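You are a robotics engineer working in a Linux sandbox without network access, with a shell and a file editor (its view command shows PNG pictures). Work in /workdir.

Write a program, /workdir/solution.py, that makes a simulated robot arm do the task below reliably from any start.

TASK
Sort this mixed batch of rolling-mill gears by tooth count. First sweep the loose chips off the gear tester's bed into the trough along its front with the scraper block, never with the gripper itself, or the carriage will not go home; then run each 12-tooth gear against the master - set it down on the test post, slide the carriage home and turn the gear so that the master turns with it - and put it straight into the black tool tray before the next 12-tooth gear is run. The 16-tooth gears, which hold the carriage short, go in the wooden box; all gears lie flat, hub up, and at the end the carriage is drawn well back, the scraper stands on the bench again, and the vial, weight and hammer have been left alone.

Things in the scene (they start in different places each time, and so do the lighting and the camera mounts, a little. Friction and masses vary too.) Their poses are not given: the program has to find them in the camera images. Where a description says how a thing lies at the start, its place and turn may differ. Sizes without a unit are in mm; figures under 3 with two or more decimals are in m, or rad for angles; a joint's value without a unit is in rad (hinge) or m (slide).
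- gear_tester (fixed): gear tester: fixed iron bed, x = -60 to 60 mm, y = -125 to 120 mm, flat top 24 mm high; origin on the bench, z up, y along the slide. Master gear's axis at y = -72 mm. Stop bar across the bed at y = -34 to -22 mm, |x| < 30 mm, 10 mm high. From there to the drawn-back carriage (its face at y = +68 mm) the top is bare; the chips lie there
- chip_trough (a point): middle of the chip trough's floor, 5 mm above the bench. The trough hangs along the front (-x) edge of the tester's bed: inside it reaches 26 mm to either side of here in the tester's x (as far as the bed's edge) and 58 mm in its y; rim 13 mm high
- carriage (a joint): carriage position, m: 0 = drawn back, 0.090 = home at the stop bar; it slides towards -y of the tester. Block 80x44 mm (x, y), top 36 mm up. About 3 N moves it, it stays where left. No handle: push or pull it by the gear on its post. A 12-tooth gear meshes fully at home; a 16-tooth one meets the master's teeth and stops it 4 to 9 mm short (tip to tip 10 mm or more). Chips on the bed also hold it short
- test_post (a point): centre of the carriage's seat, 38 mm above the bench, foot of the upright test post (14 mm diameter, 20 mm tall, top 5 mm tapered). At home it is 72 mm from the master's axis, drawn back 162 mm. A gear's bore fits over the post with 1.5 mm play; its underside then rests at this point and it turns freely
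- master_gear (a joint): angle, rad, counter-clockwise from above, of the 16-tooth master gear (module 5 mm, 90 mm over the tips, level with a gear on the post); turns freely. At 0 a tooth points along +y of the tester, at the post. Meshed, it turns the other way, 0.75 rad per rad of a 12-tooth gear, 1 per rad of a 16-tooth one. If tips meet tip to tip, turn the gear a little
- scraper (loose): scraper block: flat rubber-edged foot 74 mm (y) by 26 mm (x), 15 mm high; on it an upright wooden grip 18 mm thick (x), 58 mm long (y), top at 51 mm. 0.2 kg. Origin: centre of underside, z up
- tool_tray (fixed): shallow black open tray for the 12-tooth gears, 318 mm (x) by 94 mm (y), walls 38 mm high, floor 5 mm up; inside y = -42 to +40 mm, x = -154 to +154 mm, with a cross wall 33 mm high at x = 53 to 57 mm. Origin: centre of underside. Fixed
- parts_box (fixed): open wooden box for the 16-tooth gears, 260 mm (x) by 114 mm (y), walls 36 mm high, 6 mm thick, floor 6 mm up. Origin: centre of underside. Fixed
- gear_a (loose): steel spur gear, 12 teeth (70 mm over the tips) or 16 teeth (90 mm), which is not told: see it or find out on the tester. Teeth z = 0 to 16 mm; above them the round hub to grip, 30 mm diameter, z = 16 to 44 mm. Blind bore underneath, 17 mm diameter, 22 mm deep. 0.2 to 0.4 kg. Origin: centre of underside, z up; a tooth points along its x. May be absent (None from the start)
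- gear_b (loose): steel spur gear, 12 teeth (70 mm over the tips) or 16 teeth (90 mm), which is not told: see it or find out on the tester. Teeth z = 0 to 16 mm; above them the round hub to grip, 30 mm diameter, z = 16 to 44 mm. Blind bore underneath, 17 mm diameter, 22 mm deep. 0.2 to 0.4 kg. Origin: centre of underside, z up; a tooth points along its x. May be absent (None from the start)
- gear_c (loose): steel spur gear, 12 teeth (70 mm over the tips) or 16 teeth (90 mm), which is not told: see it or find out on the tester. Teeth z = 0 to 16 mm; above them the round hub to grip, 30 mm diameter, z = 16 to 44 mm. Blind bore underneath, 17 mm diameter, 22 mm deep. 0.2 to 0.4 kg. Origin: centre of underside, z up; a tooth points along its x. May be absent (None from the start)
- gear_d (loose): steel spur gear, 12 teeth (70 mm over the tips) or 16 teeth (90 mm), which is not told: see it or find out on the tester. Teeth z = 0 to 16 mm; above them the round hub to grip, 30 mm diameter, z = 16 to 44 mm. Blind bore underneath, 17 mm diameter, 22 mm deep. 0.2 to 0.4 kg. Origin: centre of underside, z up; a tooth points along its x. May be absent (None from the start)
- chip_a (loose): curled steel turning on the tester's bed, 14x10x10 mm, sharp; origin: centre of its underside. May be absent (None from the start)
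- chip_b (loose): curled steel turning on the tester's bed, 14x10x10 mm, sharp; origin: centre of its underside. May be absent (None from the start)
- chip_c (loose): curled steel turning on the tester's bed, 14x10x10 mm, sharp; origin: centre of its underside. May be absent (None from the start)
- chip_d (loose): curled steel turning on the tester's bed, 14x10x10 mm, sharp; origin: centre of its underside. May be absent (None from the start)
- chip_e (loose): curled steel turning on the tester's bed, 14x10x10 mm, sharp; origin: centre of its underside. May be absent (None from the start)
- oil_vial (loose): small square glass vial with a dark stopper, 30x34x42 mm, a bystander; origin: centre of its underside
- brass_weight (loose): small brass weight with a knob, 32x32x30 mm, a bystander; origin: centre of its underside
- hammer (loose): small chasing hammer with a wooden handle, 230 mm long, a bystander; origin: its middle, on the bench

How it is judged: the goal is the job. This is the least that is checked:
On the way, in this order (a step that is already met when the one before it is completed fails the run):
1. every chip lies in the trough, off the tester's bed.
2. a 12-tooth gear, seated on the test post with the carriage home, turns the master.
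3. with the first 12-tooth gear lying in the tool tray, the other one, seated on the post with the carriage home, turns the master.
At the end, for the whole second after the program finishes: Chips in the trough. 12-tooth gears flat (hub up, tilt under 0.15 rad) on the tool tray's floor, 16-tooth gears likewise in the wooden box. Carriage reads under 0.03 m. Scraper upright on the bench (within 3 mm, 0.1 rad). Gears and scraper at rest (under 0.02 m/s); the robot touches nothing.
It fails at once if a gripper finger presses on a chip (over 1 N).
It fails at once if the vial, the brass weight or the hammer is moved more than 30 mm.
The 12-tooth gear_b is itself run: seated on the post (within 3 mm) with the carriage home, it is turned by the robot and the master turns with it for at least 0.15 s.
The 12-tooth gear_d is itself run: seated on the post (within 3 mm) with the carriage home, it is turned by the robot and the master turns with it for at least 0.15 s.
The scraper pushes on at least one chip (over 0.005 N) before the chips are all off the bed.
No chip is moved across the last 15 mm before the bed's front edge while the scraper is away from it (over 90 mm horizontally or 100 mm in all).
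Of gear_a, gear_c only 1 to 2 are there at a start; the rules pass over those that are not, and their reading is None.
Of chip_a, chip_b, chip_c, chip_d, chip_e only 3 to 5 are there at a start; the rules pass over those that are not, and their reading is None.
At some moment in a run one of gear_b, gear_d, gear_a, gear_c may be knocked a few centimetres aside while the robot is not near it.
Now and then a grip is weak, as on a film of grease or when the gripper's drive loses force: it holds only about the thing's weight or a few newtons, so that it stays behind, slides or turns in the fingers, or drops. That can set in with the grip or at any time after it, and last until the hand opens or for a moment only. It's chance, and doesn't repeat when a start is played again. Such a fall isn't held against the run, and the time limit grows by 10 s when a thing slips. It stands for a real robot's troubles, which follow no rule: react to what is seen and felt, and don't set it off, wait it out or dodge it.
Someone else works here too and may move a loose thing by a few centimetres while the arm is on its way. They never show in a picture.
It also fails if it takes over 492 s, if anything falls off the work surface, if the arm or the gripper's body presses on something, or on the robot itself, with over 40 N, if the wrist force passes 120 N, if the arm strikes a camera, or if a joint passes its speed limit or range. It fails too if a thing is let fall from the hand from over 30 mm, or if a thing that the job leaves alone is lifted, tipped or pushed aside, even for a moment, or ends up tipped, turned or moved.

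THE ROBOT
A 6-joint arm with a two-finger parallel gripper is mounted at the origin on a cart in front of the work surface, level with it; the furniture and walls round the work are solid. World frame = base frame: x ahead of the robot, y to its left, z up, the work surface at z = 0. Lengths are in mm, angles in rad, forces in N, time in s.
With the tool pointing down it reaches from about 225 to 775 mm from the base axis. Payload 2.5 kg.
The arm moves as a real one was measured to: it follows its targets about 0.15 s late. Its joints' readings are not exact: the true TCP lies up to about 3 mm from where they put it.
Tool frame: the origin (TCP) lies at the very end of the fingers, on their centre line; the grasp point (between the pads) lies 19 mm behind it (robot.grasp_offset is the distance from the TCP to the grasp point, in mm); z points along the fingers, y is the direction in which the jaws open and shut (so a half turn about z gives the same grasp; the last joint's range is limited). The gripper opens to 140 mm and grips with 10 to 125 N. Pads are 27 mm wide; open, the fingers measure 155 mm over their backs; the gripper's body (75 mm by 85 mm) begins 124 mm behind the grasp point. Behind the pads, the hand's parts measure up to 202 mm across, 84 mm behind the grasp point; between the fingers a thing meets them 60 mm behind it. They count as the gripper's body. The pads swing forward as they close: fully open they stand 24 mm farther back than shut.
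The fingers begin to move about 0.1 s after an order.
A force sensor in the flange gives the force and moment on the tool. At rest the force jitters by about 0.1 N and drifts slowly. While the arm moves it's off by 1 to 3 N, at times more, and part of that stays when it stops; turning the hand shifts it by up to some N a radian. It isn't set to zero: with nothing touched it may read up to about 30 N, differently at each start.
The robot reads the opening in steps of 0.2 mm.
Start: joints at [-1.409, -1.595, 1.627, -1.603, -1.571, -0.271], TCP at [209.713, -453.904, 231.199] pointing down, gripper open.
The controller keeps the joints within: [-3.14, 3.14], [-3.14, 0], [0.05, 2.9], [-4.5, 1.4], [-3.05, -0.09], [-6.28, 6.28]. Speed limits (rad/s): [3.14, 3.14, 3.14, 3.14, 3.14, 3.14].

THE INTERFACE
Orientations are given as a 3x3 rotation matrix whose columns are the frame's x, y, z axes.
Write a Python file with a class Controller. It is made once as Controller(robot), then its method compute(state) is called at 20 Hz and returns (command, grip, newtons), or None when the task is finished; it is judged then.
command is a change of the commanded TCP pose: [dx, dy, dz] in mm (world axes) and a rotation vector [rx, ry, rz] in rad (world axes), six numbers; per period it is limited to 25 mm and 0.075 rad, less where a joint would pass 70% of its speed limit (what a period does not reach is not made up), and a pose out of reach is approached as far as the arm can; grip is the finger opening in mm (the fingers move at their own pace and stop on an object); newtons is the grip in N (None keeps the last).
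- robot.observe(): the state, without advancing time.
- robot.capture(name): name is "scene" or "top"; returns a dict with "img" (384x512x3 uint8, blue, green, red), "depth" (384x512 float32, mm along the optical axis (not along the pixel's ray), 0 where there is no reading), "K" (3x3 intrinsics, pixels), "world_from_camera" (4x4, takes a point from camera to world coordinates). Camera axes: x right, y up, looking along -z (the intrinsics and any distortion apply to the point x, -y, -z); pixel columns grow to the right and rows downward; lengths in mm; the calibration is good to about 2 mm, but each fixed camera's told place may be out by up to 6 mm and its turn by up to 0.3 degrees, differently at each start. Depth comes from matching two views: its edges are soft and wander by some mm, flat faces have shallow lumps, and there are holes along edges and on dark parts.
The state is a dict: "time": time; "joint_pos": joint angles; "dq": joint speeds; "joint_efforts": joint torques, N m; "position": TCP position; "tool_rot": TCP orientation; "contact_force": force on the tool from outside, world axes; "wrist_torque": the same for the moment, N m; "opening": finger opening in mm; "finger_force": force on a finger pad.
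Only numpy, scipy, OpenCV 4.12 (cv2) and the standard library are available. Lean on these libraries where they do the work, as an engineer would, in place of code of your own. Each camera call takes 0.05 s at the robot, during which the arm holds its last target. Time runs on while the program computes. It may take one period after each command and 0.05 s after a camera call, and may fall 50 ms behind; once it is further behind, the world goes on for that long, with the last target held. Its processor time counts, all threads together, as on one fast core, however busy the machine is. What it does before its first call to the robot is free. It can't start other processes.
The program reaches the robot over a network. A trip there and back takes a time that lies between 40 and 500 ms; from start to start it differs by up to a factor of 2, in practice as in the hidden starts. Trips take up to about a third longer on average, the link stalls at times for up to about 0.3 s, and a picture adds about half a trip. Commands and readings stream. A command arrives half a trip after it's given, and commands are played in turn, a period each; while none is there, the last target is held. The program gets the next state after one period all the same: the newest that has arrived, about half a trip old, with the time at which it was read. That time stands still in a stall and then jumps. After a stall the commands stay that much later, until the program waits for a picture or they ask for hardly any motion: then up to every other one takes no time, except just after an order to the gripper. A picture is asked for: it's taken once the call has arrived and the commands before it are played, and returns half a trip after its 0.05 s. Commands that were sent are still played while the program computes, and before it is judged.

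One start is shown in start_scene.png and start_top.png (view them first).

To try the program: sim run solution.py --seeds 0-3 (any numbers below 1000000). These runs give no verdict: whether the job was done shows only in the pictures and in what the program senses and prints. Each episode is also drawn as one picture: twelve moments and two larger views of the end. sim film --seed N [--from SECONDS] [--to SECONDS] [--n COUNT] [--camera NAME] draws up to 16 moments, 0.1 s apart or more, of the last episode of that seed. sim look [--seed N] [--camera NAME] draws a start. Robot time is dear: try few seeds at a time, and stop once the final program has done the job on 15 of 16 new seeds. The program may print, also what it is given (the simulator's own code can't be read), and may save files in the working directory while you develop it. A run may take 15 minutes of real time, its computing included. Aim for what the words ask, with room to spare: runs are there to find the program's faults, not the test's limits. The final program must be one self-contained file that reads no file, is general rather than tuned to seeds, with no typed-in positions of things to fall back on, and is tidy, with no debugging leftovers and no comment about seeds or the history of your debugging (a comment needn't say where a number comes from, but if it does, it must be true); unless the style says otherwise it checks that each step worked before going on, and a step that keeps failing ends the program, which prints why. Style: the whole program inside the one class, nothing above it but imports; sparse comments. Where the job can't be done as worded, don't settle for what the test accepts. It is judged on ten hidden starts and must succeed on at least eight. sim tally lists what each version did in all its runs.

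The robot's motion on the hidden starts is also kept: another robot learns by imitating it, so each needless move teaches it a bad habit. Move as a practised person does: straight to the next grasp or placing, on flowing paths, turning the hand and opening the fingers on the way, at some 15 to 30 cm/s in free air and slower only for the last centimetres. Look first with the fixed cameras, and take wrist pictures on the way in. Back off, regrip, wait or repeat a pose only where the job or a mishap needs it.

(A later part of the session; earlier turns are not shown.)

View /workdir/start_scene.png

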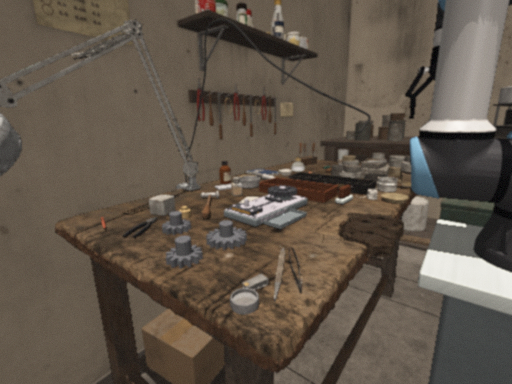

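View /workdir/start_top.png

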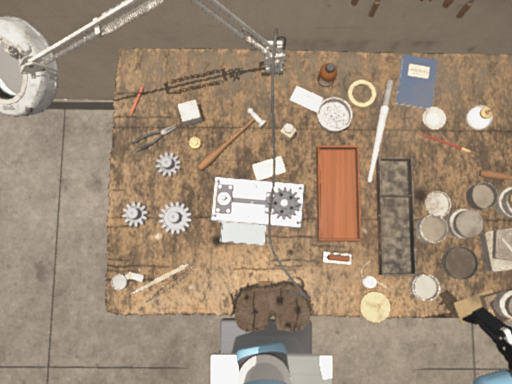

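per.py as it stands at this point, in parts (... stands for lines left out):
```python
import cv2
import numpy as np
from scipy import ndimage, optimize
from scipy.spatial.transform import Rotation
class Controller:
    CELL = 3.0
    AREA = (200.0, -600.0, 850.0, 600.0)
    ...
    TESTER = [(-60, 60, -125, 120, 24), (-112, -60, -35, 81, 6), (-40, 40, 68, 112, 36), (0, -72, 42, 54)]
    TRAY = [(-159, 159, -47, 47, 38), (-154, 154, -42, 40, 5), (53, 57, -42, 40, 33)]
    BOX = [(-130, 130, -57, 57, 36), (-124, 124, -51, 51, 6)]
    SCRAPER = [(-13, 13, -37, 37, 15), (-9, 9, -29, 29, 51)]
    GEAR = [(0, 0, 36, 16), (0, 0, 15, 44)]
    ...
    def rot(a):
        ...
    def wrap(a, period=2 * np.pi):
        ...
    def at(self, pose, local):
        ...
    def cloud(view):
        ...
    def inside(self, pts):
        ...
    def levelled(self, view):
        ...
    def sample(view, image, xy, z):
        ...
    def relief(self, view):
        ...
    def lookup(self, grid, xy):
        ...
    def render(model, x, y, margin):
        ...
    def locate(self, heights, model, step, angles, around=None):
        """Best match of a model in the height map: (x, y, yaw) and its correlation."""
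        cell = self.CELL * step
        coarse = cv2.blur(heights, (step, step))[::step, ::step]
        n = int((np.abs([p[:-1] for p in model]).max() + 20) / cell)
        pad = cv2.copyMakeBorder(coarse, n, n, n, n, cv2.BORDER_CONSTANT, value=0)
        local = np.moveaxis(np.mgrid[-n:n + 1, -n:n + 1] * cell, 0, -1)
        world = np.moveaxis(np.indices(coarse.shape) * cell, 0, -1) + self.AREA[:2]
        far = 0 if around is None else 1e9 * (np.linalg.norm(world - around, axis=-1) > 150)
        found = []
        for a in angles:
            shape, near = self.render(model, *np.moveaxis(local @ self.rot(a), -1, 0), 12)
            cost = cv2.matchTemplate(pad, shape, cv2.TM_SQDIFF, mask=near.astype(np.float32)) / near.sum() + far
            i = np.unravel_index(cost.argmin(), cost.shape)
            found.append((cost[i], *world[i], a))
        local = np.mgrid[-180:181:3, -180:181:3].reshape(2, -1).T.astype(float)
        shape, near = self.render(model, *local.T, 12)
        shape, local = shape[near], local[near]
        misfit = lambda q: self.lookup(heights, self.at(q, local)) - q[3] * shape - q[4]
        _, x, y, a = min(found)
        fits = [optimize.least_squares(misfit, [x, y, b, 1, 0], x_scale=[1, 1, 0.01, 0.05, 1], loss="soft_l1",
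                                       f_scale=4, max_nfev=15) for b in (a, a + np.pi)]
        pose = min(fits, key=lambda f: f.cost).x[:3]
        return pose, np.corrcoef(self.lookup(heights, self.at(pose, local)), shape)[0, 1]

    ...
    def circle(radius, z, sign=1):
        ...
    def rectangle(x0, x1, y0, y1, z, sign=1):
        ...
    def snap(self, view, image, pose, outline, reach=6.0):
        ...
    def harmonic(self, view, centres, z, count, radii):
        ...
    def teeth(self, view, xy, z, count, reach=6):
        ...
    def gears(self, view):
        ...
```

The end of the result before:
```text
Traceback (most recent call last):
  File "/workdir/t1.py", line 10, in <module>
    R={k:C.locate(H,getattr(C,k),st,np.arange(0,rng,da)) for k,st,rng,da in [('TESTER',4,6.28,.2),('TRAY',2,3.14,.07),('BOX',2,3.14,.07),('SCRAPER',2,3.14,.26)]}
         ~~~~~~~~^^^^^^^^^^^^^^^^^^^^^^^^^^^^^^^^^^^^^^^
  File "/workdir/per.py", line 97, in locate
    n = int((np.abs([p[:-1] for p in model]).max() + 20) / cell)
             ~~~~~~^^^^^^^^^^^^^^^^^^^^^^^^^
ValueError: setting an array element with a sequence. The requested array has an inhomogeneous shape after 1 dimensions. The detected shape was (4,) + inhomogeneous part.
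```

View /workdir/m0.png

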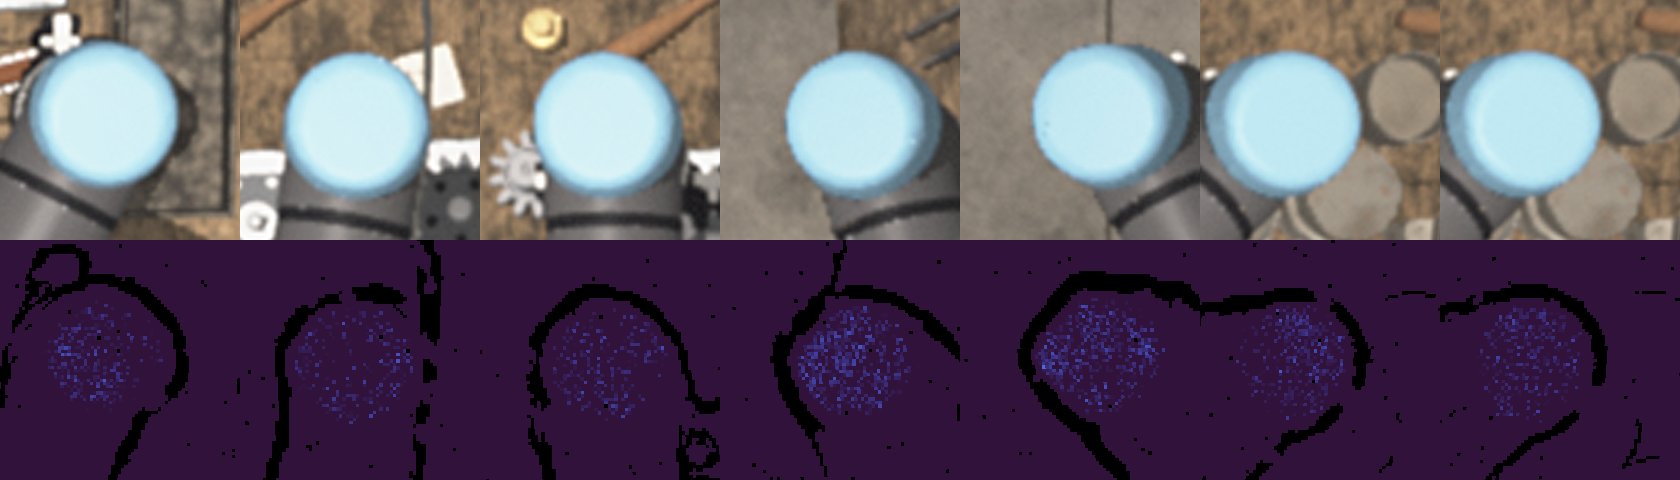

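```bash
cd /workdir; sed -i 's/np.abs(\[p\[:-1\] for p in model\]).max()/np.abs(model[0][:4]).max()/' per.py; OMP_NUM_THREADS=1 OPENBLAS_NUM_THREADS=1 python3 t1.py
```

View /workdir/m0.png

```text
--- 0 0.05 0.5 0.13 {'TESTER': (array([549.35,  46.43,   0.07]), np.float64(0.87)), 'TRAY': (array([ 486.69, -170.69,   -0.01]), np.float64(0.82)), 'BOX': (array([ 549.07, -331.51,   -0.01]), np.float64(0.77)), 'SCRAPER': (array([442.97, -31.3 ,   3.46]), np.float64(0.91))}
 bed [-0.66 -2.54 -0.56] 0.85 -1.2 seat [-0.09 86.08] 1.0 0.5 cap [  0.07 -72.33] 1.0 0.3 teeth [ -2.71 -73.05] 0.1 h5 [0.14]
 scr [-0.53 -6.21 -3.43] 0.87
   {'xy': [355.0, -260.0], 'n': 12, 'phase': 0.21, 'c': 0.02, 'c2': 0.02, 'base': -20.26, 'rim': -14.33, 'd': [5.0, -2.0], 'rise': 0.81} | scene [-12.15  -4.4 ] 3.7 0.02
   {'xy': [442.6, -575.2], 'n': 12, 'phase': -0.11, 'c': 0.03, 'c2': 0.02, 'base': 4.04, 'rim': -4.2, 'd': [8.6, 6.8], 'rise': 0.59} | scene [-3.8 -3. ] -9.4 0.0
   {'xy': [453.0, -31.2], 'n': 12, 'phase': -0.24, 'c': 0.03, 'c2': 0.02, 'base': 1.36, 'rim': -9.97, 'd': [7.0, 7.8], 'rise': 1.09} | scene [ 2.35 -5.35] -2.0 0.03
   {'xy': [445.65, 382.3], 'n': 16, 'phase': -0.09, 'c': 0.21, 'c2': 0.07, 'base': -0.41, 'rim': -0.2, 'd': [-0.35, -1.7], 'rise': 1.03} | scene [-10.35  -5.15] -0.1 0.09
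   {'xy': [465.3, -573.65], 'n': 12, 'phase': 0.25, 'c': 0.02, 'c2': 0.02, 'base': -0.74, 'rim': -3.15, 'd': [-4.7, 5.35], 'rise': 0.72} | scene [-14.65  13.1 ] -4.0 0.0
   {'xy': [469.65, 252.85], 'n': 16, 'phase': -0.01, 'c': 0.2, 'c2': 0.07, 'base': -2.59, 'rim': -2.41, 'd': [-3.35, 0.85], 'rise': 0.99} | scene [-10.85  -4.3 ] 0.2 0.05
   {'xy': [475.65, -500.85], 'n': 12, 'phase': -0.24, 'c': 0.02, 'c2': 0.01, 'base': 15.39, 'rim': 23.9, 'd': [-6.35, 0.15], 'rise': 0.91} | scene [-0.8   7.45] -4.2 0.01
   {'xy': [531.2, -500.5], 'n': 12, 'phase': 0.25, 'c': 0.02, 'c2': 0.01, 'base': 16.09, 'rim': 28.65, 'd': [7.2, 3.5], 'rise': 0.78} | scene [-13.15  14.3 ] -7.2 0.0
   {'xy': [585.8, 246.15], 'n': 12, 'phase': 0.17, 'c': 0.19, 'c2': 0.08, 'base': 1.44, 'rim': -0.91, 'd': [-4.2, 0.15], 'rise': 1.12} | scene [-11.65  -4.35] -0.7 0.03
   {'xy': [596.0, 349.85], 'n': 12, 'phase': -0.19, 'c': 0.19, 'c2': 0.09, 'base': -3.42, 'rim': -4.47, 'd': [-3.0, -1.15], 'rise': 1.03} | scene [-11.3  -4.7] -0.6 0.05
   {'xy': [697.65, -84.85], 'n': 12, 'phase': -0.0, 'c': 0.02, 'c2': 0.01, 'base': 15.18, 'rim': -12.06, 'd': [2.65, 8.15], 'rise': 1.83} | scene [-0.5 -6. ] 9.4 0.01
   {'xy': [708.35, 240.0], 'n': 12, 'phase': 0.19, 'c': 0.01, 'c2': 0.01, 'base': -18.95, 'rim': -12.46, 'd': [4.35, 3.0], 'rise': 0.76} | scene [  3.65 -12.5 ] -6.9 0.01
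   {'xy': [789.35, 212.5], 'n': 12, 'phase': -0.08, 'c': 0.02, 'c2': 0.01, 'base': 1.02, 'rim': 0.14, 'd': [-7.65, -6.5], 'rise': 0.87} | scene [ 9.  12.5] 3.0 0.01
   {'xy': [803.35, -567.4], 'n': 12, 'phase': 0.13, 'c': 0.01, 'c2': 0.01, 'base': 14.97, 'rim': 19.36, 'd': [-5.65, 8.6], 'rise': 0.84} | scene [8.   8.65] -5.9 0.0
   {'xy': [824.7, 257.6], 'n': 12, 'phase': 0.2, 'c': 0.02, 'c2': 0.01, 'base': -6.29, 'rim': -2.55, 'd': [3.7, 8.6], 'rise': 0.59} | scene [9.85 0.65] -11.1 0.01
--- 1 0.05 0.52 0.17 {'TESTER': (array([579.4 ,  34.53,   6.24]), np.float64(0.8)), 'TRAY': (array([ 544.54, -319.26,    0.03]), np.float64(0.77)), 'BOX': (array([ 538.74, -191.67,   -0.02]), np.float64(0.84)), 'SCRAPER': (array([445.55, -55.52,   2.94]), np.float64(0.99))}
 bed [-1.89 -1.22  0.08] 0.8 -1.8 seat [ 0.28 88.4 ] 0.98 -0.3 cap [  1.32 -72.74] 1.0 -0.2 teeth [ -4.   -68.67] 0.08 h5 [0.15]
 scr [-0.94  2.69 -0.93] 0.72
   {'xy': [298.65, -570.4], 'n': 12, 'phase': -0.01, 'c': 0.04, 'c2': 0.02, 'base': 18.8, 'rim': 3.94, 'd': [2.65, 8.6], 'rise': 1.03} | scene [14.95  7.9 ] -1.6 0.01
   {'xy': [340.5, -263.5], 'n': 12, 'phase': -0.14, 'c': 0.03, 'c2': 0.02, 'base': -20.99, 'rim': -16.12, 'd': [-3.5, -5.5], 'rise': 0.82} | scene [11.5 -2.6] 0.1 0.01
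   {'xy': [388.5, -599.2], 'n': 12, 'phase': -0.26, 'c': 0.04, 'c2': 0.03, 'base': -11.66, 'rim': -16.0, 'd': [2.5, 0.8], 'rise': 0.66} | scene [-11.3  -4.9] 6.7 0.01
   {'xy': [416.3, -241.65], 'n': 12, 'phase': 0.19, 'c': 0.03, 'c2': 0.02, 'base': -18.48, 'rim': -13.06, 'd': [0.3, -4.65], 'rise': 0.58} | scene [-15.15   9.15] 6.5 0.02
   {'xy': [409.3, -137.5], 'n': 12, 'phase': 0.07, 'c': 0.02, 'c2': 0.02, 'base': -19.65, 'rim': -14.77, 'd': [-6.7, 3.5], 'rise': 0.57} | scene [ 8.3 -9.6] 6.7 0.02
   {'xy': [428.65, -593.35], 'n': 12, 'phase': -0.11, 'c': 0.03, 'c2': 0.03, 'base': 19.9, 'rim': -5.02, 'd': [6.65, -5.35], 'rise': 0.76} | scene [13.65 -9.  ] 5.3 0.0
   {'xy': [441.35, -60.55], 'n': 16, 'phase': -0.05, 'c': 0.03, 'c2': 0.03, 'base': -0.33, 'rim': -13.47, 'd': [-1.65, 8.45], 'rise': 1.15} | scene [-11.    14.35] 6.8 0.01
   {'xy': [444.65, 373.85], 'n': 12, 'phase': -0.23, 'c': 0.15, 'c2': 0.06, 'base': -3.95, 'rim': -3.91, 'd': [-1.35, -4.15], 'rise': 1.0} | scene [ 1.85 -4.5 ] 0.1 0.08
   {'xy': [456.15, -42.35], 'n': 12, 'phase': -0.02, 'c': 0.05, 'c2': 0.02, 'base': -1.62, 'rim': -13.19, 'd': [7.15, -0.35], 'rise': 1.04} | scene [ 11.5  -14.65] 12.7 0.02
   {'xy': [471.15, -600.65], 'n': 12, 'phase': -0.17, 'c': 0.03, 'c2': 0.02, 'base': 17.93, 'rim': -15.96, 'd': [1.15, -0.65], 'rise': 1.05} | scene [-12.85  -2.45] 7.1 0.01
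   {'xy': [472.3, -499.35], 'n': 12, 'phase': -0.25, 'c': 0.02, 'c2': 0.01, 'base': 14.69, 'rim': 26.47, 'd': [-3.7, 1.65], 'rise': 0.9} | scene [-9.35  1.85] -2.6 0.01
   {'xy': [495.3, 238.8], 'n': 16, 'phase': 0.15, 'c': 0.17, 'c2': 0.06, 'base': -3.13, 'rim': -2.81, 'd': [1.3, -4.2], 'rise': 0.98} | scene [ 0.85 -3.35] 0.1 0.05
   {'xy': [532.6, -513.85], 'n': 12, 'phase': -0.2, 'c': 0.03, 'c2': 0.02, 'base': 14.79, 'rim': 22.3, 'd': [8.6, -3.85], 'rise': 0.87} | scene [ 12.45 -16.6 ] 4.8 0.01
   {'xy': [575.3, 0.0], 'n': 12, 'phase': -0.1, 'c': 0.05, 'c2': 0.03, 'base': 30.75, 'rim': 30.56, 'd': [-2.7, -3.0], 'rise': 0.9} | scene [6.8  9.55] -0.9 0.01
   {'xy': [601.7, 385.85], 'n': 16, 'phase': -0.04, 'c': 0.15, 'c2': 0.06, 'base': -5.8, 'rim': -3.15, 'd': [-0.3, -7.15], 'rise': 0.86} | scene [ 1.15 -4.15] -0.0 0.06
   {'xy': [604.65, 217.35], 'n': 12, 'phase': 0.14, 'c': 0.18, 'c2': 0.08, 'base': -0.99, 'rim': -3.94, 'd': [-0.35, -4.65], 'rise': 1.1} | scene [ 1.5  -4.15] -1.5 0.03
   {'xy': [640.35, -597.85], 'n': 12, 'phase': -0.08, 'c': 0.02, 'c2': 0.01, 'base': -25.8, 'rim': -16.0, 'd': [-3.65, 2.15], 'rise': 0.56} | scene [ 14.85 -14.85] 4.7 0.01
   {'xy': [703.6, -278.15], 'n': 12, 'phase': 0.18, 'c': 0.04, 'c2': 0.02, 'base': -17.69, 'rim': -11.12, 'd': [8.6, 0.85], 'rise': 0.56} | scene [-11.85   3.7 ] -8.4 0.01
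   {'xy': [703.5, -88.35], 'n': 12, 'phase': 0.22, 'c': 0.02, 'c2': 0.01, 'base': 12.41, 'rim': -12.39, 'd': [-0.5, -4.35], 'rise': 1.67} | scene [-9.7  3.2] 8.7 0.01
   {'xy': [726.35, 206.0], 'n': 12, 'phase': -0.04, 'c': 0.01, 'c2': 0.01, 'base': -20.91, 'rim': -15.52, 'd': [-4.65, 2.0], 'rise': 0.73} | scene [-16.6   -2.65] -8.5 0.02
   {'xy': [783.65, -573.35], 'n': 12, 'phase': 0.21, 'c': 0.02, 'c2': 0.01, 'base': 12.34, 'rim': 20.04, 'd': [-7.35, 2.65], 'rise': 0.92} | scene [-15.5  -4.4] 13.0 0.0
   {'xy': [790.35, 223.65], 'n': 12, 'phase': -0.24, 'c': 0.02, 'c2': 0.01, 'base': 2.66, 'rim': 6.37, 'd': [-0.65, -1.35], 'rise': 0.89} | scene [-6.1 16.3] 9.3 0.01
   {'xy': [810.85, 227.35], 'n': 16, 'phase': 0.02, 'c': 0.02, 'c2': 0.01, 'base': 1.49, 'rim': 2.68, 'd': [-7.15, -0.65], 'rise': 0.74} | scene [16.6   5.55] -10.0 0.01
--- 2 0.06 0.51 0.14 {'TESTER': (array([555.87,  51.28,   0.03]), np.float64(0.89)), 'TRAY': (array([ 536.44, -325.21,    0.04]), np.float64(0.76)), 'BOX': (array([ 549.96, -185.16,    3.11]), np.float64(0.82)), 'SCRAPER': (array([430.25, -67.28,   3.57]), np.float64(0.94))}
 bed [-0.25 -1.84 -0.77] 0.84 -1.3 seat [-0.19 86.62] 0.96 -0.1 cap [  0.79 -71.52] 1.0 0.3 teeth [ -4.3  -72.08] 0.04 h5 [0.16]
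 scr [-1.54  5.73 -3.03] 0.91
   {'xy': [296.85, -574.2], 'n': 12, 'phase': 0.18, 'c': 0.04, 'c2': 0.02, 'base': 11.13, 'rim': 0.71, 'd': [-5.15, 7.8], 'rise': 0.83} | scene [ 10.15 -12.8 ] -0.7 0.01
   {'xy': [332.0, -61.5], 'n': 12, 'phase': -0.18, 'c': 0.03, 'c2': 0.01, 'base': 0.04, 'rim': -7.95, 'd': [0.0, 1.5], 'rise': 1.1} | scene [ 2.5 12. ] -3.7 0.0
   {'xy': [337.35, -265.8], 'n': 12, 'phase': 0.17, 'c': 0.03, 'c2': 0.02, 'base': -23.21, 'rim': -15.55, 'd': [-6.65, -7.8], 'rise': 0.75} | scene [ 14.65 -16.6 ] -11.6 0.02
   {'xy': [383.85, -590.0], 'n': 12, 'phase': -0.07, 'c': 0.03, 'c2': 0.02, 'base': -6.02, 'rim': -16.0, 'd': [-5.15, 4.0], 'rise': 0.62} | scene [-13.   -9.6] 5.1 0.01
   {'xy': [424.35, -591.85], 'n': 16, 'phase': 0.18, 'c': 0.02, 'c2': 0.02, 'base': 17.99, 'rim': -2.21, 'd': [-0.65, 5.15], 'rise': 0.86} | scene [10.7 16.6] -8.9 0.01
   {'xy': [429.65, -62.6], 'n': 12, 'phase': 0.14, 'c': 0.04, 'c2': 0.03, 'base': 1.6, 'rim': -13.51, 'd': [4.65, -8.6], 'rise': 1.19} | scene [10.15  9.2 ] 1.1 0.04
   {'xy': [427.5, 403.7], 'n': 12, 'phase': 0.03, 'c': 0.22, 'c2': 0.09, 'base': -4.8, 'rim': -5.1, 'd': [-0.5, -1.3], 'rise': 1.03} | scene [-7.15  4.85] -0.3 0.07
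   {'xy': [475.5, -598.5], 'n': 12, 'phase': -0.03, 'c': 0.02, 'c2': 0.02, 'base': 18.74, 'rim': -15.41, 'd': [2.5, 1.5], 'rise': 1.11} | scene [-3.  11.4] -10.3 0.01
   {'xy': [470.4, -518.85], 'n': 12, 'phase': -0.25, 'c': 0.02, 'c2': 0.01, 'base': 13.82, 'rim': 29.96, 'd': [-8.6, -5.85], 'rise': 0.83} | scene [-4.65 13.1 ] 1.8 0.01
   {'xy': [481.0, 279.35], 'n': 16, 'phase': 0.02, 'c': 0.21, 'c2': 0.08, 'base': -1.92, 'rim': -1.77, 'd': [-1.0, 0.35], 'rise': 1.0} | scene [-7.3   5.65] -0.1 0.05
   {'xy': [534.1, -524.45], 'n': 12, 'phase': 0.06, 'c': 0.02, 'c2': 0.01, 'base': 13.29, 'rim': 30.26, 'd': [7.1, -8.45], 'rise': 0.79} | scene [ 6.85 14.65] 12.2 0.0
   {'xy': [586.5, 371.5], 'n': 12, 'phase': 0.12, 'c': 0.2, 'c2': 0.09, 'base': -2.39, 'rim': -3.95, 'd': [-3.5, -3.5], 'rise': 1.1} | scene [-7.65  6.3 ] -0.2 0.05
   {'xy': [650.85, 269.35], 'n': 16, 'phase': -0.08, 'c': 0.2, 'c2': 0.07, 'base': -3.68, 'rim': -1.6, 'd': [-2.15, -0.65], 'rise': 0.88} | scene [-7.85  7.  ] -0.2 0.04
   {'xy': [716.4, 221.6], 'n': 16, 'phase': -0.14, 'c': 0.04, 'c2': 0.01, 'base': -22.05, 'rim': -16.08, 'd': [-8.6, 8.6], 'rise': 0.68} | scene [-16.1  13.1] 6.6 0.01
   {'xy': [732.3, -72.0], 'n': 12, 'phase': 0.1, 'c': 0.01, 'c2': 0.01, 'base': 13.46, 'rim': -11.37, 'd': [4.3, -6.0], 'rise': 1.79} | scene [15.  6.] 5.7 0.01
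   {'xy': [743.0, -6.0], 'n': 12, 'phase': 0.02, 'c': 0.02, 'c2': 0.02, 'base': -1.4, 'rim': -12.43, 'd': [-6.0, -6.0], 'rise': 1.2} | scene [-13.9  -16.45] 10.4 0.01
   {'xy': [792.2, 242.85], 'n': 12, 'phase': 0.08, 'c': 0.02, 'c2': 0.02, 'base': 3.91, 'rim': 10.11, 'd': [-1.8, 5.85], 'rise': 0.87} | scene [ -6. -11.] 8.7 0.02
   {'xy': [799.65, 204.15], 'n': 12, 'phase': -0.18, 'c': 0.03, 'c2': 0.02, 'base': 2.13, 'rim': -5.87, 'd': [2.65, -5.85], 'rise': 0.86} | scene [-9.6 16.6] 8.5 0.02
   {'xy': [803.4, -572.7], 'n': 12, 'phase': 0.22, 'c': 0.01, 'c2': 0.01, 'base': 15.54, 'rim': 17.85, 'd': [-8.6, 3.3], 'rise': 1.0} | scene [14.8   3.05] 2.6 0.0
--- 3 0.05 0.49 0.15 {'TESTER': (array([555.67,  53.45,   6.19]), np.float64(0.86)), 'TRAY': (array([ 527.76, -325.76,   -0.  ]), np.float64(0.78)), 'BOX': (array([ 537.13, -181.39,    3.11]), np.float64(0.79)), 'SCRAPER': (array([442.86, -57.9 ,   3.34]), np.float64(0.99))}
 bed [-2.07 -2.08  0.63] 0.87 -1.4 seat [-0.33 88.2 ] 0.98 0.4 cap [  0.57 -72.13] 1.0 -0.1 teeth [ -1.41 -71.37] 0.11 h5 [0.09]
 scr [-1.77  0.1  -3.79] 0.96
   {'xy': [305.5, -573.85], 'n': 16, 'phase': -0.16, 'c': 0.03, 'c2': 0.02, 'base': 1.92, 'rim': -5.38, 'd': [0.5, 8.15], 'rise': 0.74} | scene [13.2 16.6] -0.6 0.01
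   {'xy': [345.0, -258.3], 'n': 12, 'phase': -0.02, 'c': 0.03, 'c2': 0.02, 'base': -18.41, 'rim': -14.81, 'd': [-5.0, -0.3], 'rise': 0.8} | scene [-9.85 -9.6 ] -12.3 0.02
   {'xy': [388.7, -595.15], 'n': 12, 'phase': 0.25, 'c': 0.04, 'c2': 0.03, 'base': -5.32, 'rim': -16.0, 'd': [-3.3, -4.15], 'rise': 0.61} | scene [ 14.8 -13.1] 2.2 0.01
   {'xy': [428.0, -591.5], 'n': 12, 'phase': 0.21, 'c': 0.03, 'c2': 0.02, 'base': 14.96, 'rim': -9.0, 'd': [3.0, -0.5], 'rise': 0.62} | scene [14.3  12.05] -7.7 0.01
   {'xy': [432.3, -48.0], 'n': 12, 'phase': 0.01, 'c': 0.03, 'c2': 0.02, 'base': 0.63, 'rim': -14.18, 'd': [-7.7, -6.0], 'rise': 1.17} | scene [-12.7 -12.8] -3.5 0.04
   {'xy': [448.0, -69.0], 'n': 16, 'phase': 0.09, 'c': 0.03, 'c2': 0.03, 'base': -2.79, 'rim': -14.83, 'd': [2.0, 3.0], 'rise': 1.12} | scene [-13.15 -16.45] 9.9 0.03
   {'xy': [454.85, 243.65], 'n': 16, 'phase': 0.1, 'c': 0.2, 'c2': 0.07, 'base': -1.9, 'rim': -1.83, 'd': [-6.15, 0.65], 'rise': 0.97} | scene [-4.35  2.7 ] 0.2 0.07
   {'xy': [461.0, 395.35], 'n': 12, 'phase': 0.13, 'c': 0.19, 'c2': 0.08, 'base': -5.05, 'rim': -3.4, 'd': [-3.0, -0.65], 'rise': 0.98} | scene [-3.85  1.65] 0.1 0.13
   {'xy': [467.4, -504.7], 'n': 16, 'phase': -0.11, 'c': 0.02, 'c2': 0.02, 'base': 13.31, 'rim': 25.13, 'd': [-8.6, 5.3], 'rise': 0.87} | scene [ -2.7 -13.1] -0.4 0.01
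   {'xy': [529.65, -493.15], 'n': 12, 'phase': -0.01, 'c': 0.03, 'c2': 0.01, 'base': 15.48, 'rim': 27.36, 'd': [5.65, 4.85], 'rise': 0.9} | scene [9.   5.15] 1.5 0.0
   {'xy': [579.65, -538.15], 'n': 12, 'phase': -0.17, 'c': 0.02, 'c2': 0.02, 'base': -8.15, 'rim': -3.27, 'd': [-4.35, 1.85], 'rise': 0.71} | scene [-14.65  -2.4 ] 3.6 0.01
   {'xy': [591.5, 384.15], 'n': 16, 'phase': 0.18, 'c': 0.17, 'c2': 0.06, 'base': -2.1, 'rim': -1.5, 'd': [-1.5, -2.85], 'rise': 0.96} | scene [-4.65  1.65] -0.2 0.08
   {'xy': [621.0, 248.35], 'n': 12, 'phase': 0.06, 'c': 0.18, 'c2': 0.08, 'base': -3.09, 'rim': -3.43, 'd': [4.0, -0.65], 'rise': 1.04} | scene [-5.35  2.65] -0.3 0.04
   {'xy': [664.0, -237.5], 'n': 12, 'phase': -0.22, 'c': 0.02, 'c2': 0.01, 'base': -19.98, 'rim': -12.7, 'd': [5.0, -3.5], 'rise': 0.57} | scene [-15.8  13.1] 5.8 0.02
   {'xy': [711.2, 250.65], 'n': 12, 'phase': -0.17, 'c': 0.01, 'c2': 0.01, 'base': -19.27, 'rim': -14.52, 'd': [4.2, 1.65], 'rise': 0.76} | scene [-16. -10.] -10.5 0.01
   {'xy': [757.6, -81.15], 'n': 12, 'phase': -0.16, 'c': 0.02, 'c2': 0.01, 'base': 14.61, 'rim': -12.48, 'd': [8.6, -6.15], 'rise': 1.78} | scene [11.35 11.8 ] 6.3 0.01
   {'xy': [792.5, 223.7], 'n': 12, 'phase': 0.24, 'c': 0.01, 'c2': 0.01, 'base': 1.16, 'rim': -4.33, 'd': [-4.5, 1.7], 'rise': 0.85} | scene [14.35 15.15] -1.3 0.01
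   {'xy': [804.5, -564.4], 'n': 12, 'phase': 0.11, 'c': 0.01, 'c2': 0.01, 'base': 14.94, 'rim': 17.72, 'd': [-1.5, 8.6], 'rise': 0.89} | scene [13.35 12.  ] 5.9 0.0
   {'xy': [832.15, 227.0], 'n': 12, 'phase': 0.03, 'c': 0.02, 'c2': 0.01, 'base': 1.78, 'rim': 2.01, 'd': [8.15, -1.0], 'rise': 0.76} | scene [-13.  -4.] -0.7 0.01
--- 4 0.06 0.53 0.14 {'TESTER': (array([559.68,  57.69,   0.03]), np.float64(0.9)), 'TRAY': (array([ 538.12, -171.89,   -0.01]), np.float64(0.85)), 'BOX': (array([ 517.63, -318.11,   -0.01]), np.float64(0.82)), 'SCRAPER': (array([434.27, -48.11,   4.84]), np.float64(0.98))}
 bed [ 1.06 -0.63 -0.9 ] 0.83 -1.2 seat [-0.16 88.11] 1.0 0.5 cap [  0.79 -72.45] 1.0 0.2 teeth [ -2.25 -71.82] 0.1 h5 [0.13]
 scr [-2.49 -2.02 -6.28] 0.79
   {'xy': [294.5, -578.0], 'n': 12, 'phase': -0.04, 'c': 0.03, 'c2': 0.02, 'base': 5.46, 'rim': -2.79, 'd': [-1.5, 1.0], 'rise': 0.84} | scene [ 14.5 -12.8] 13.2 0.01
< truncated lines 93-179 >
...}
 bed [-1.83 -1.01 -0.37] 0.85 -1.7 seat [-0.06 87.98] 1.0 0.7 cap [  0.67 -71.8 ] 1.0 0.6 teeth [ -2.1  -71.86] 0.12 h5 [0.12]
 scr [-0.81 -1.13  1.18] 0.92
   {'xy': [304.85, -592.0], 'n': 12, 'phase': 0.03, 'c': 0.02, 'c2': 0.02, 'base': 8.88, 'rim': -8.43, 'd': [2.85, -7.0], 'rise': 0.59} | scene [ 9.5 16.6] 0.2 0.0
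   {'xy': [312.7, -60.5], 'n': 12, 'phase': -0.01, 'c': 0.03, 'c2': 0.02, 'base': 1.63, 'rim': -14.05, 'd': [-7.3, -6.5], 'rise': 1.19} | scene [ 6.65 -4.2 ] -11.0 0.01
   {'xy': [336.65, -266.8], 'n': 12, 'phase': 0.18, 'c': 0.03, 'c2': 0.02, 'base': -16.71, 'rim': -13.4, 'd': [-7.35, -5.8], 'rise': 0.85} | scene [  9.85 -10.05] -4.0 0.01
   {'xy': [360.0, -53.2], 'n': 12, 'phase': 0.25, 'c': 0.03, 'c2': 0.02, 'base': 14.39, 'rim': -17.07, 'd': [-2.0, 3.8], 'rise': 1.38} | scene [-9.65 13.95] -3.4 0.01
   {'xy': [391.5, -599.0], 'n': 12, 'phase': -0.24, 'c': 0.03, 'c2': 0.03, 'base': -2.2, 'rim': -15.54, 'd': [2.5, 1.0], 'rise': 0.85} | scene [-13.2  -2.3] 8.2 0.01
   {'xy': [413.2, -19.7], 'n': 12, 'phase': -0.15, 'c': 0.04, 'c2': 0.03, 'base': 12.54, 'rim': -14.24, 'd': [6.2, -1.7], 'rise': 1.36} | scene [12.85  2.15] 12.1 0.03
   {'xy': [410.35, -375.0], 'n': 12, 'phase': -0.1, 'c': 0.02, 'c2': 0.02, 'base': -20.84, 'rim': -13.33, 'd': [-2.65, 3.0], 'rise': 0.56} | scene [-15.    2.6] -7.3 0.01
   {'xy': [424.05, -591.35], 'n': 12, 'phase': 0.22, 'c': 0.03, 'c2': 0.03, 'base': 21.14, 'rim': -0.19, 'd': [5.05, 5.65], 'rise': 0.88} | scene [-4.95  9.6 ] -6.6 0.01
   {'xy': [451.7, -7.65], 'n': 12, 'phase': 0.2, 'c': 0.04, 'c2': 0.04, 'base': 11.71, 'rim': -14.5, 'd': [5.7, -4.65], 'rise': 1.52} | scene [-16.6  -6.1] 4.9 0.03
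   {'xy': [446.5, -75.4], 'n': 12, 'phase': 0.13, 'c': 0.03, 'c2': 0.03, 'base': 3.9, 'rim': -9.36, 'd': [-5.5, 8.6], 'rise': 1.24} | scene [-12.05 -16.6 ] 1.2 0.06
   {'xy': [472.5, -606.0], 'n': 12, 'phase': -0.23, 'c': 0.04, 'c2': 0.03, 'base': 19.49, 'rim': -16.0, 'd': [2.5, -6.0], 'rise': 1.14} | scene [-15.15   9.45] 0.7 0.01
   {'xy': [471.15, 224.0], 'n': 12, 'phase': 0.13, 'c': 0.21, 'c2': 0.1, 'base': -2.09, 'rim': -5.91, 'd': [1.15, -1.0], 'rise': 1.12} | scene [-2.    3.65] -0.5 0.04
   {'xy': [473.35, -542.6], 'n': 16, 'phase': 0.14, 'c': 0.02, 'c2': 0.02, 'base': 12.2, 'rim': 29.49, 'd': [-5.65, -8.6], 'rise': 0.76} | scene [-10.65   7.65] -2.4 0.01
   {'xy': [532.2, -523.55], 'n': 12, 'phase': 0.07, 'c': 0.03, 'c2': 0.02, 'base': 17.53, 'rim': 30.62, 'd': [5.2, 4.45], 'rise': 0.87} | scene [ 13.65 -16.6 ] -4.3 0.0
   {'xy': [533.35, 372.35], 'n': 16, 'phase': 0.06, 'c': 0.2, 'c2': 0.08, 'base': -2.16, 'rim': -2.86, 'd': [0.35, 0.35], 'rise': 0.99} | scene [-1.35  3.8 ] -0.2 0.07
   {'xy': [612.0, 227.5], 'n': 12, 'phase': -0.24, 'c': 0.2, 'c2': 0.09, 'base': -2.01, 'rim': -4.29, 'd': [-2.0, -0.5], 'rise': 1.05} | scene [-3.5  4. ] -3.1 0.03
   {'xy': [707.15, 175.0], 'n': 12, 'phase': -0.05, 'c': 0.02, 'c2': 0.02, 'base': -20.01, 'rim': -11.7, 'd': [6.15, 4.0], 'rise': 0.6} | scene [-11.8   3.5] 0.7 0.01
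   {'xy': [719.0, 244.65], 'n': 12, 'phase': -0.24, 'c': 0.01, 'c2': 0.01, 'base': -18.67, 'rim': -14.35, 'd': [-6.0, -1.35], 'rise': 0.79} | scene [-0.15  7.15] -14.2 0.02
   {'xy': [759.5, -85.5], 'n': 12, 'phase': -0.23, 'c': 0.02, 'c2': 0.01, 'base': 6.88, 'rim': -14.25, 'd': [1.5, -4.5], 'rise': 1.68} | scene [-3.35 14.7 ] 6.4 0.01
   {'xy': [782.0, 241.0], 'n': 12, 'phase': -0.08, 'c': 0.03, 'c2': 0.02, 'base': -1.52, 'rim': -6.37, 'd': [-6.0, 4.0], 'rise': 0.83} | scene [-11.55   1.7 ] -14.4 0.02
   {'xy': [785.4, -580.1], 'n': 12, 'phase': 0.24, 'c': 0.02, 'c2': 0.02, 'base': 11.2, 'rim': 15.83, 'd': [-8.6, -4.1], 'rise': 0.87} | scene [-15.65  -2.35] 13.5 0.0
   {'xy': [831.5, 220.85], 'n': 12, 'phase': 0.01, 'c': 0.02, 'c2': 0.02, 'base': -0.04, 'rim': -1.8, 'd': [7.5, -4.15], 'rise': 0.73} | scene [-13.15  -7.35] 14.5 0.01
--- 9 0.05 0.51 0.17 {'TESTER': (array([535.14,  59.17,   0.04]), np.float64(0.88)), 'TRAY': (array([ 509.4 , -330.43,   -0.03]), np.float64(0.75)), 'BOX': (array([ 537.27, -187.89,    3.14]), np.float64(0.81)), 'SCRAPER': (array([435.2 , -59.07,   3.2 ]), np.float64(0.97))}
 bed [-1.15 -1.1  -0.46] 0.88 -1.4 seat [-0.43 86.16] 1.0 0.4 cap [  0.5  -72.23] 1.0 0.2 teeth [ -5.4  -70.45] 0.09 h5 [0.1]
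 scr [0.54 2.95 1.62] 0.86
   {'xy': [303.7, -577.85], 'n': 12, 'phase': -0.01, 'c': 0.02, 'c2': 0.02, 'base': 0.57, 'rim': -5.62, 'd': [-4.3, 1.15], 'rise': 0.68} | scene [15.   13.65] -2.6 0.01
   {'xy': [330.5, -50.65], 'n': 12, 'phase': 0.11, 'c': 0.02, 'c2': 0.02, 'base': 16.57, 'rim': -7.99, 'd': [-1.5, 3.35], 'rise': 1.35} | scene [10.5  0.7] -3.6 0.01
   {'xy': [348.85, -260.3], 'n': 12, 'phase': -0.12, 'c': 0.03, 'c2': 0.02, 'base': -19.17, 'rim': -15.65, 'd': [-1.15, -5.3], 'rise': 0.77} | scene [11.35 -0.05] 5.1 0.02
   {'xy': [394.5, -584.15], 'n': 12, 'phase': 0.04, 'c': 0.04, 'c2': 0.03, 'base': -5.29, 'rim': -16.0, 'd': [-3.5, 0.85], 'rise': 0.63} | scene [-10.15  -7.85] -9.3 0.01
   {'xy': [432.8, -588.2], 'n': 12, 'phase': 0.17, 'c': 0.03, 'c2': 0.03, 'base': 11.68, 'rim': -0.29, 'd': [1.8, -6.2], 'rise': 0.68} | scene [-13.2  15.7] 12.3 0.01
   {'xy': [429.5, -70.85], 'n': 12, 'phase': -0.22, 'c': 0.03, 'c2': 0.03, 'base': 1.6, 'rim': -12.56, 'd': [-7.5, 1.15], 'rise': 1.18} | scene [-13.35   5.55] 14.6 0.04
   {'xy': [463.15, 274.0], 'n': 16, 'phase': 0.12, 'c': 0.19, 'c2': 0.08, 'base': -4.17, 'rim': -3.5, 'd': [-3.85, -2.0], 'rise': 0.96} | scene [-12.65  -3.85] 0.2 0.07
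   {'xy': [464.4, -580.35], 'n': 12, 'phase': -0.13, 'c': 0.03, 'c2': 0.02, 'base': 16.43, 'rim': 0.9, 'd': [-8.6, -1.35], 'rise': 0.99} | scene [13.35 -1.55] -5.3 0.01
   {'xy': [477.65, -497.65], 'n': 12, 'phase': -0.24, 'c': 0.03, 'c2': 0.01, 'base': 15.21, 'rim': 34.01, 'd': [-7.35, 6.35], 'rise': 0.83} | scene [-4.85 14.7 ] 1.4 0.01
   {'xy': [531.85, -490.5], 'n': 12, 'phase': -0.03, 'c': 0.03, 'c2': 0.02, 'base': 15.02, 'rim': 31.65, 'd': [7.85, 7.5], 'rise': 0.74} | scene [13.35  6.3 ] 9.1 0.01
   {'xy': [550.65, 362.15], 'n': 12, 'phase': 0.06, 'c': 0.2, 'c2': 0.08, 'base': 0.17, 'rim': -1.78, 'd': [-0.35, -0.85], 'rise': 1.06} | scene [-11.65  -3.85] 0.3 0.08
   {'xy': [574.5, 243.0], 'n': 12, 'phase': 0.22, 'c': 0.21, 'c2': 0.1, 'base': 0.29, 'rim': -2.54, 'd': [-0.5, -3.0], 'rise': 1.07} | scene [-13.5   -3.65] -2.1 0.04
   {'xy': [581.35, -536.5], 'n': 12, 'phase': -0.18, 'c': 0.02, 'c2': 0.02, 'base': -14.25, 'rim': -4.63, 'd': [-5.65, 6.5], 'rise': 0.57} | scene [11.3   8.05] -6.5 0.01
   {'xy': [667.6, -379.45], 'n': 16, 'phase': -0.19, 'c': 0.03, 'c2': 0.03, 'base': -20.75, 'rim': -14.36, 'd': [8.6, -4.45], 'rise': 0.58} | scene [ -5.85 -16.6 ] 3.6 0.01
   {'xy': [684.15, 249.35], 'n': 16, 'phase': -0.15, 'c': 0.2, 'c2': 0.07, 'base': -4.35, 'rim': -2.91, 'd': [1.15, 0.35], 'rise': 0.89} | scene [-12.    -2.85] 0.5 0.04
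   {'xy': [729.15, 154.65], 'n': 12, 'phase': -0.04, 'c': 0.02, 'c2': 0.01, 'base': -18.96, 'rim': -14.8, 'd': [1.15, -7.35], 'rise': 0.79} | scene [5.15 9.5 ] -11.2 0.01
   {'xy': [749.0, -76.0], 'n': 16, 'phase': 0.18, 'c': 0.01, 'c2': 0.01, 'base': 13.64, 'rim': -12.67, 'd': [-6.0, 8.0], 'rise': 1.77} | scene [ 5.55 16.6 ] -8.0 0.01
   {'xy': [787.15, 246.65], 'n': 16, 'phase': 0.04, 'c': 0.03, 'c2': 0.02, 'base': 2.31, 'rim': 3.27, 'd': [-6.85, 6.65], 'rise': 0.86} | scene [-13.65  -3.5 ] 8.2 0.01
   {'xy': [800.15, 214.2], 'n': 12, 'phase': 0.1, 'c': 0.03, 'c2': 0.02, 'base': 3.36, 'rim': 1.22, 'd': [0.15, -4.8], 'rise': 0.9} | scene [16.6   2.55] -6.1 0.01
   {'xy': [816.5, -585.65], 'n': 12, 'phase': 0.2, 'c': 0.01, 'c2': 0.01, 'base': 14.29, 'rim': 16.86, 'd': [7.5, -6.65], 'rise': 0.87} | scene [14.3  2.4] -10.0 0.0
   {'xy': [821.35, 260.6], 'n': 12, 'phase': 0.22, 'c': 0.03, 'c2': 0.02, 'base': -4.45, 'rim': -1.93, 'd': [0.35, 8.6], 'rise': 0.6} | scene [ -2.7 -11. ] 10.4 0.0
--- 10 0.05 0.52 0.16 {'TESTER': (array([550.96,  49.6 ,   0.02]), np.float64(0.9)), 'TRAY': (array([ 525.93, -328.23,    0.02]), np.float64(0.75)), 'BOX': (array([ 567.95, -187.78,    3.14]), np.float64(0.8)), 'SCRAPER': (array([429.  , -85.73,   2.48]), np.float64(0.98))}
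 bed [ 0.22 -2.35 -1.14] 0.86 -1.4 seat [-0.33 89.5 ] 1.0 0.5 cap [  0.8  -71.97] 1.0 0.3 teeth [ -1.26 -69.15] 0.07 h5 [0.1]
 scr [-1.09 -0.51 -2.2 ] 0.62
   {'xy': [252.65, -565.85], 'n': 12, 'phase': -0.15, 'c': 0.07, 'c2': 0.04, 'base': 57.13, 'rim': 20.15, 'd': [-4.35, 4.15], 'rise': 1.94} | scene [-15.3  -4.4] 5.2 0.01
   {'xy': [295.35, -594.35], 'n': 12, 'phase': -0.21, 'c': 0.04, 'c2': 0.03, 'base': 40.4, 'rim': -2.95, 'd': [-3.65, 5.65], 'rise': 1.63} | scene [6.35 6.1 ] -7.7 0.0
   {'xy': [342.65, -260.85], 'n': 12, 'phase': 0.0, 'c': 0.02, 'c2': 0.02, 'base': -16.05, 'rim': -11.76, 'd': [-4.35, 0.15], 'rise': 0.85} | scene [-12.    -8.05] -11.1 0.02
   {'xy': [382.5, -596.35], 'n': 12, 'phase': -0.06, 'c': 0.04, 'c2': 0.03, 'base': -11.07, 'rim': -16.0, 'd': [-0.5, 3.65], 'rise': 0.66} | scene [-13.85  -8.7 ] 0.2 0.0
   {'xy': [422.0, -596.0], 'n': 16, 'phase': 0.18, 'c': 0.02, 'c2': 0.02, 'base': 17.87, 'rim': -0.19, 'd': [0.0, 1.0], 'rise': 0.8} | scene [ 3.85 -4.55] 3.5 0.01
   {'xy': [414.65, -98.5], 'n': 12, 'phase': 0.12, 'c': 0.04, 'c2': 0.02, 'base': 1.12, 'rim': -11.98, 'd': [-7.35, -2.5], 'rise': 1.24} | scene [  5.5 -16.6] 13.2 0.02
   {'xy': [435.5, -14.45], 'n': 16, 'phase': 0.16, 'c': 0.02, 'c2': 0.02, 'base': -1.16, 'rim': -13.82, 'd': [1.5, -8.45], 'rise': 1.07} | scene [14.2  4.3] 8.1 0.01
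   {'xy': [443.0, 381.0], 'n': 16, 'phase': 0.02, 'c': 0.15, 'c2': 0.06, 'base': -1.8, 'rim': -4.16, 'd': [0.0, 0.0], 'rise': 1.02} | scene [-4.15  3.15] -0.7 0.07
   {'xy': [473.0, -600.65], 'n': 16, 'phase': 0.01, 'c': 0.03, 'c2': 0.03, 'base': 20.1, 'rim': -15.34, 'd': [6.0, -0.65], 'rise': 1.23} | scene [-14.8  16.6] 6.9 0.0
   {'xy': [472.85, 271.65], 'n': 16, 'phase': 0.17, 'c': 0.14, 'c2': 0.05, 'base': 1.19, 'rim': 0.26, 'd': [-0.15, -1.35], 'rise': 1.03} | scene [-4.5   3.65] -0.1 0.04
   {'xy': [475.35, -505.5], 'n': 12, 'phase': -0.26, 'c': 0.02, 'c2': 0.02, 'base': 14.32, 'rim': 25.53, 'd': [-3.65, 4.5], 'rise': 0.88} | scene [-13.85  -8.65] 0.6 0.0
   {'xy': [527.35, -499.0], 'n': 12, 'phase': -0.03, 'c': 0.04, 'c2': 0.02, 'base': 13.85, 'rim': 23.23, 'd': [6.35, 2.0], 'rise': 0.78} | scene [3.65 0.  ] 13.3 0.0
   {'xy': [578.35, 352.15], 'n': 12, 'phase': 0.05, 'c': 0.14, 'c2': 0.05, 'base': -0.69, 'rim': -4.7, 'd': [0.35, -1.85], 'rise': 1.09} | scene [-4.15  3.5 ] 0.6 0.04
   {'xy': [587.85, -365.15], 'n': 12, 'phase': -0.02, 'c': 0.02, 'c2': 0.02, 'base': -16.31, 'rim': -10.17, 'd': [6.85, 3.85], 'rise': 0.61} | scene [-10.85  15.  ] 2.4 0.01
   {'xy': [598.0, 232.35], 'n': 12, 'phase': 0.12, 'c': 0.14, 'c2': 0.06, 'base': -4.91, 'rim': -4.8, 'd': [-1.0, 1.35], 'rise': 1.01} | scene [-5.   3.5] -1.5 0.02
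   {'xy': [712.85, 264.5], 'n': 16, 'phase': 0.04, 'c': 0.01, 'c2': 0.01, 'base': -18.68, 'rim': -15.04, 'd': [5.85, -5.5], 'rise': 0.83} | scene [-16.6   9.1] -0.4 0.01
   {'xy': [759.2, -65.8], 'n': 12, 'phase': 0.22, 'c': 0.02, 'c2': 0.01, 'base': 15.59, 'rim': -11.3, 'd': [7.2, 0.2], 'rise': 1.79} | scene [7.35 8.65] 5.7 0.01
   {'xy': [793.15, 240.85], 'n': 12, 'phase': 0.07, 'c': 0.02, 'c2': 0.02, 'base': 4.31, 'rim': -7.09, 'd': [2.15, 3.85], 'rise': 0.93} | scene [ 8.5  14.65] 8.8 0.01
   {'xy': [800.0, -567.4], 'n': 12, 'phase': 0.13, 'c': 0.02, 'c2': 0.02, 'base': 15.87, 'rim': 17.64, 'd': [0.0, 8.6], 'rise': 0.9} | scene [11.85  6.15] 4.0 0.0
   {'xy': [831.35, 220.5], 'n': 12, 'phase': 0.01, 'c': 0.02, 'c2': 0.01, 'base': 1.37, 'rim': 3.64, 'd': [7.35, -1.5], 'rise': 0.76} | scene [16.6   9.55] -12.7 0.01
--- 11 0.05 0.53 0.14 {'TESTER': (array([560.71,  44.12,   6.21]), np.float64(0.9)), 'TRAY': (array([ 491.83, -176.13,    0.01]), np.float64(0.82)), 'BOX': (array([ 517.03, -330.76,    3.09]), np.float64(0.77)), 'SCRAPER': (array([433.71, -60.13,   0.22]), np.float64(0.86))}
 bed [-1.8   0.68  0.55] 0.62 -1.5 seat [ 1.29 85.81] 0.96 0.6 cap [  1.29 -72.09] 1.0 0.9 teeth [ -2.27 -71.8 ] 0.08 h5 [0.17]
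 scr [ 0.47 -2.22 -4.29] 0.62
   {'xy': [348.5, -256.5], 'n': 12, 'phase': -0.21, 'c': 0.03, 'c2': 0.03, 'base': -19.04, 'rim': -15.01, 'd': [1.5, 4.5], 'rise': 0.85} | scene [-5.8 16.6] 11.8 0.04
   {'xy': [365.65, -36.3], 'n': 12, 'phase': 0.25, 'c': 0.02, 'c2': 0.02, 'base': 10.71, 'rim': -15.91, 'd': [0.65, 5.7], 'rise': 1.12} | scene [-10.15   7.3 ] -12.0 0.01
   {'xy': [414.5, -9.5], 'n': 12, 'phase': 0.16, 'c': 0.03, 'c2': 0.03, 'base': 2.56, 'rim': -6.05, 'd': [-1.5, -3.5], 'rise': 1.21} | scene [-1. 14.] 5.1 0.02
   {'xy': [427.3, -579.0], 'n': 16, 'phase': 0.14, 'c': 0.02, 'c2': 0.02, 'base': 12.31, 'rim': -14.44, 'd': [-0.7, 6.0], 'rise': 0.74} | scene [-11.15  11.8 ] 4.0 0.01
   {'xy': [435.65, -65.35], 'n': 16, 'phase': -0.04, 'c': 0.03, 'c2': 0.03, 'base': 2.71, 'rim': -10.94, 'd': [1.65, 0.65], 'rise': 1.24} | scene [-7.   14.15] -2.8 0.02
   {'xy': [431.0, 294.0], 'n': 16, 'phase': -0.07, 'c': 0.17, 'c2': 0.07, 'base': -1.53, 'rim': -2.19, 'd': [-3.0, 0.0], 'rise': 1.0} | scene [-2.85  2.35] -1.1 0.04
   {'xy': [471.85, -502.35], 'n': 12, 'phase': -0.24, 'c': 0.03, 'c2': 0.01, 'base': 14.5, 'rim': 33.36, 'd': [-4.15, 7.65], 'rise': 0.88} | scene [ 3.35 -9.7 ] -14.1 0.01
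   {'xy': [525.0, -495.15], 'n': 12, 'phase': -0.03, 'c': 0.03, 'c2': 0.01, 'base': 13.3, 'rim': 21.5, 'd': [4.0, 5.85], 'rise': 0.8} | scene [13.5   5.65] 14.0 0.0
   {'xy': [535.0, 367.8], 'n': 16, 'phase': 0.05, 'c': 0.18, 'c2': 0.07, 'base': -2.53, 'rim': -2.97, 'd': [-4.0, -4.2], 'rise': 0.97} | scene [-2.85  2.  ] -0.6 0.05
   {'xy': [567.35, 250.0], 'n': 12, 'phase': 0.18, 'c': 0.17, 'c2': 0.07, 'base': -1.5, 'rim': -2.06, 'd': [-1.65, -2.0], 'rise': 1.06} | scene [-1.5  10.65] 12.2 0.04
   {'xy': [655.5, 294.5], 'n': 12, 'phase': 0.04, 'c': 0.15, 'c2': 0.06, 'base': -1.63, 'rim': -4.09, 'd': [-3.5, -2.5], 'rise': 1.06} | scene [-15.   -3.5] -0.1 0.02
   {'xy': [700.5, -5.65], 'n': 16, 'phase': 0.0, 'c': 0.04, 'c2': 0.02, 'base': 34.93, 'rim': -13.0, 'd': [-6.5, -2.65], 'rise': 1.86} | scene [ 10.5  -14.15] 9.2 0.01
   {'xy': [708.2, 194.7], 'n': 16, 'phase': -0.03, 'c': 0.02, 'c2': 0.01, 'base': -22.89, 'rim': -16.15, 'd': [-7.8, -0.3], 'rise': 0.57} | scene [ 5.85 -2.85] -7.0 0.01
   {'xy': [747.65, -79.5], 'n': 12, 'phase': -0.03, 'c': 0.03, 'c2': 0.02, 'base': 12.84, 'rim': -11.7, 'd': [-7.35, 1.5], 'rise': 1.73} | scene [-15.1   9.6] -2.9 0.01
   {'xy': [789.0, 4.65], 'n': 16, 'phase': -0.16, 'c': 0.05, 'c2': 0.04, 'base': 2.54, 'rim': -14.29, 'd': [1.0, 4.65], 'rise': 1.04} | scene [10.15  7.5 ] 2.3 0.02
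   {'xy': [789.0, 244.35], 'n': 12, 'phase': 0.1, 'c': 0.02, 'c2': 0.02, 'base': 4.06, 'rim': 4.95, 'd': [1.0, 7.35], 'rise': 0.91} | scene [ -2.95 -14.2 ] 6.9 0.01
   {'xy': [805.15, -564.0], 'n': 12, 'phase': -0.05, 'c': 0.02, 'c2': 0.02, 'base': 11.0, 'rim': 17.77, 'd': [5.15, 6.0], 'rise': 0.83} | scene [13.85  8.8 ] 3.5 0.0
```

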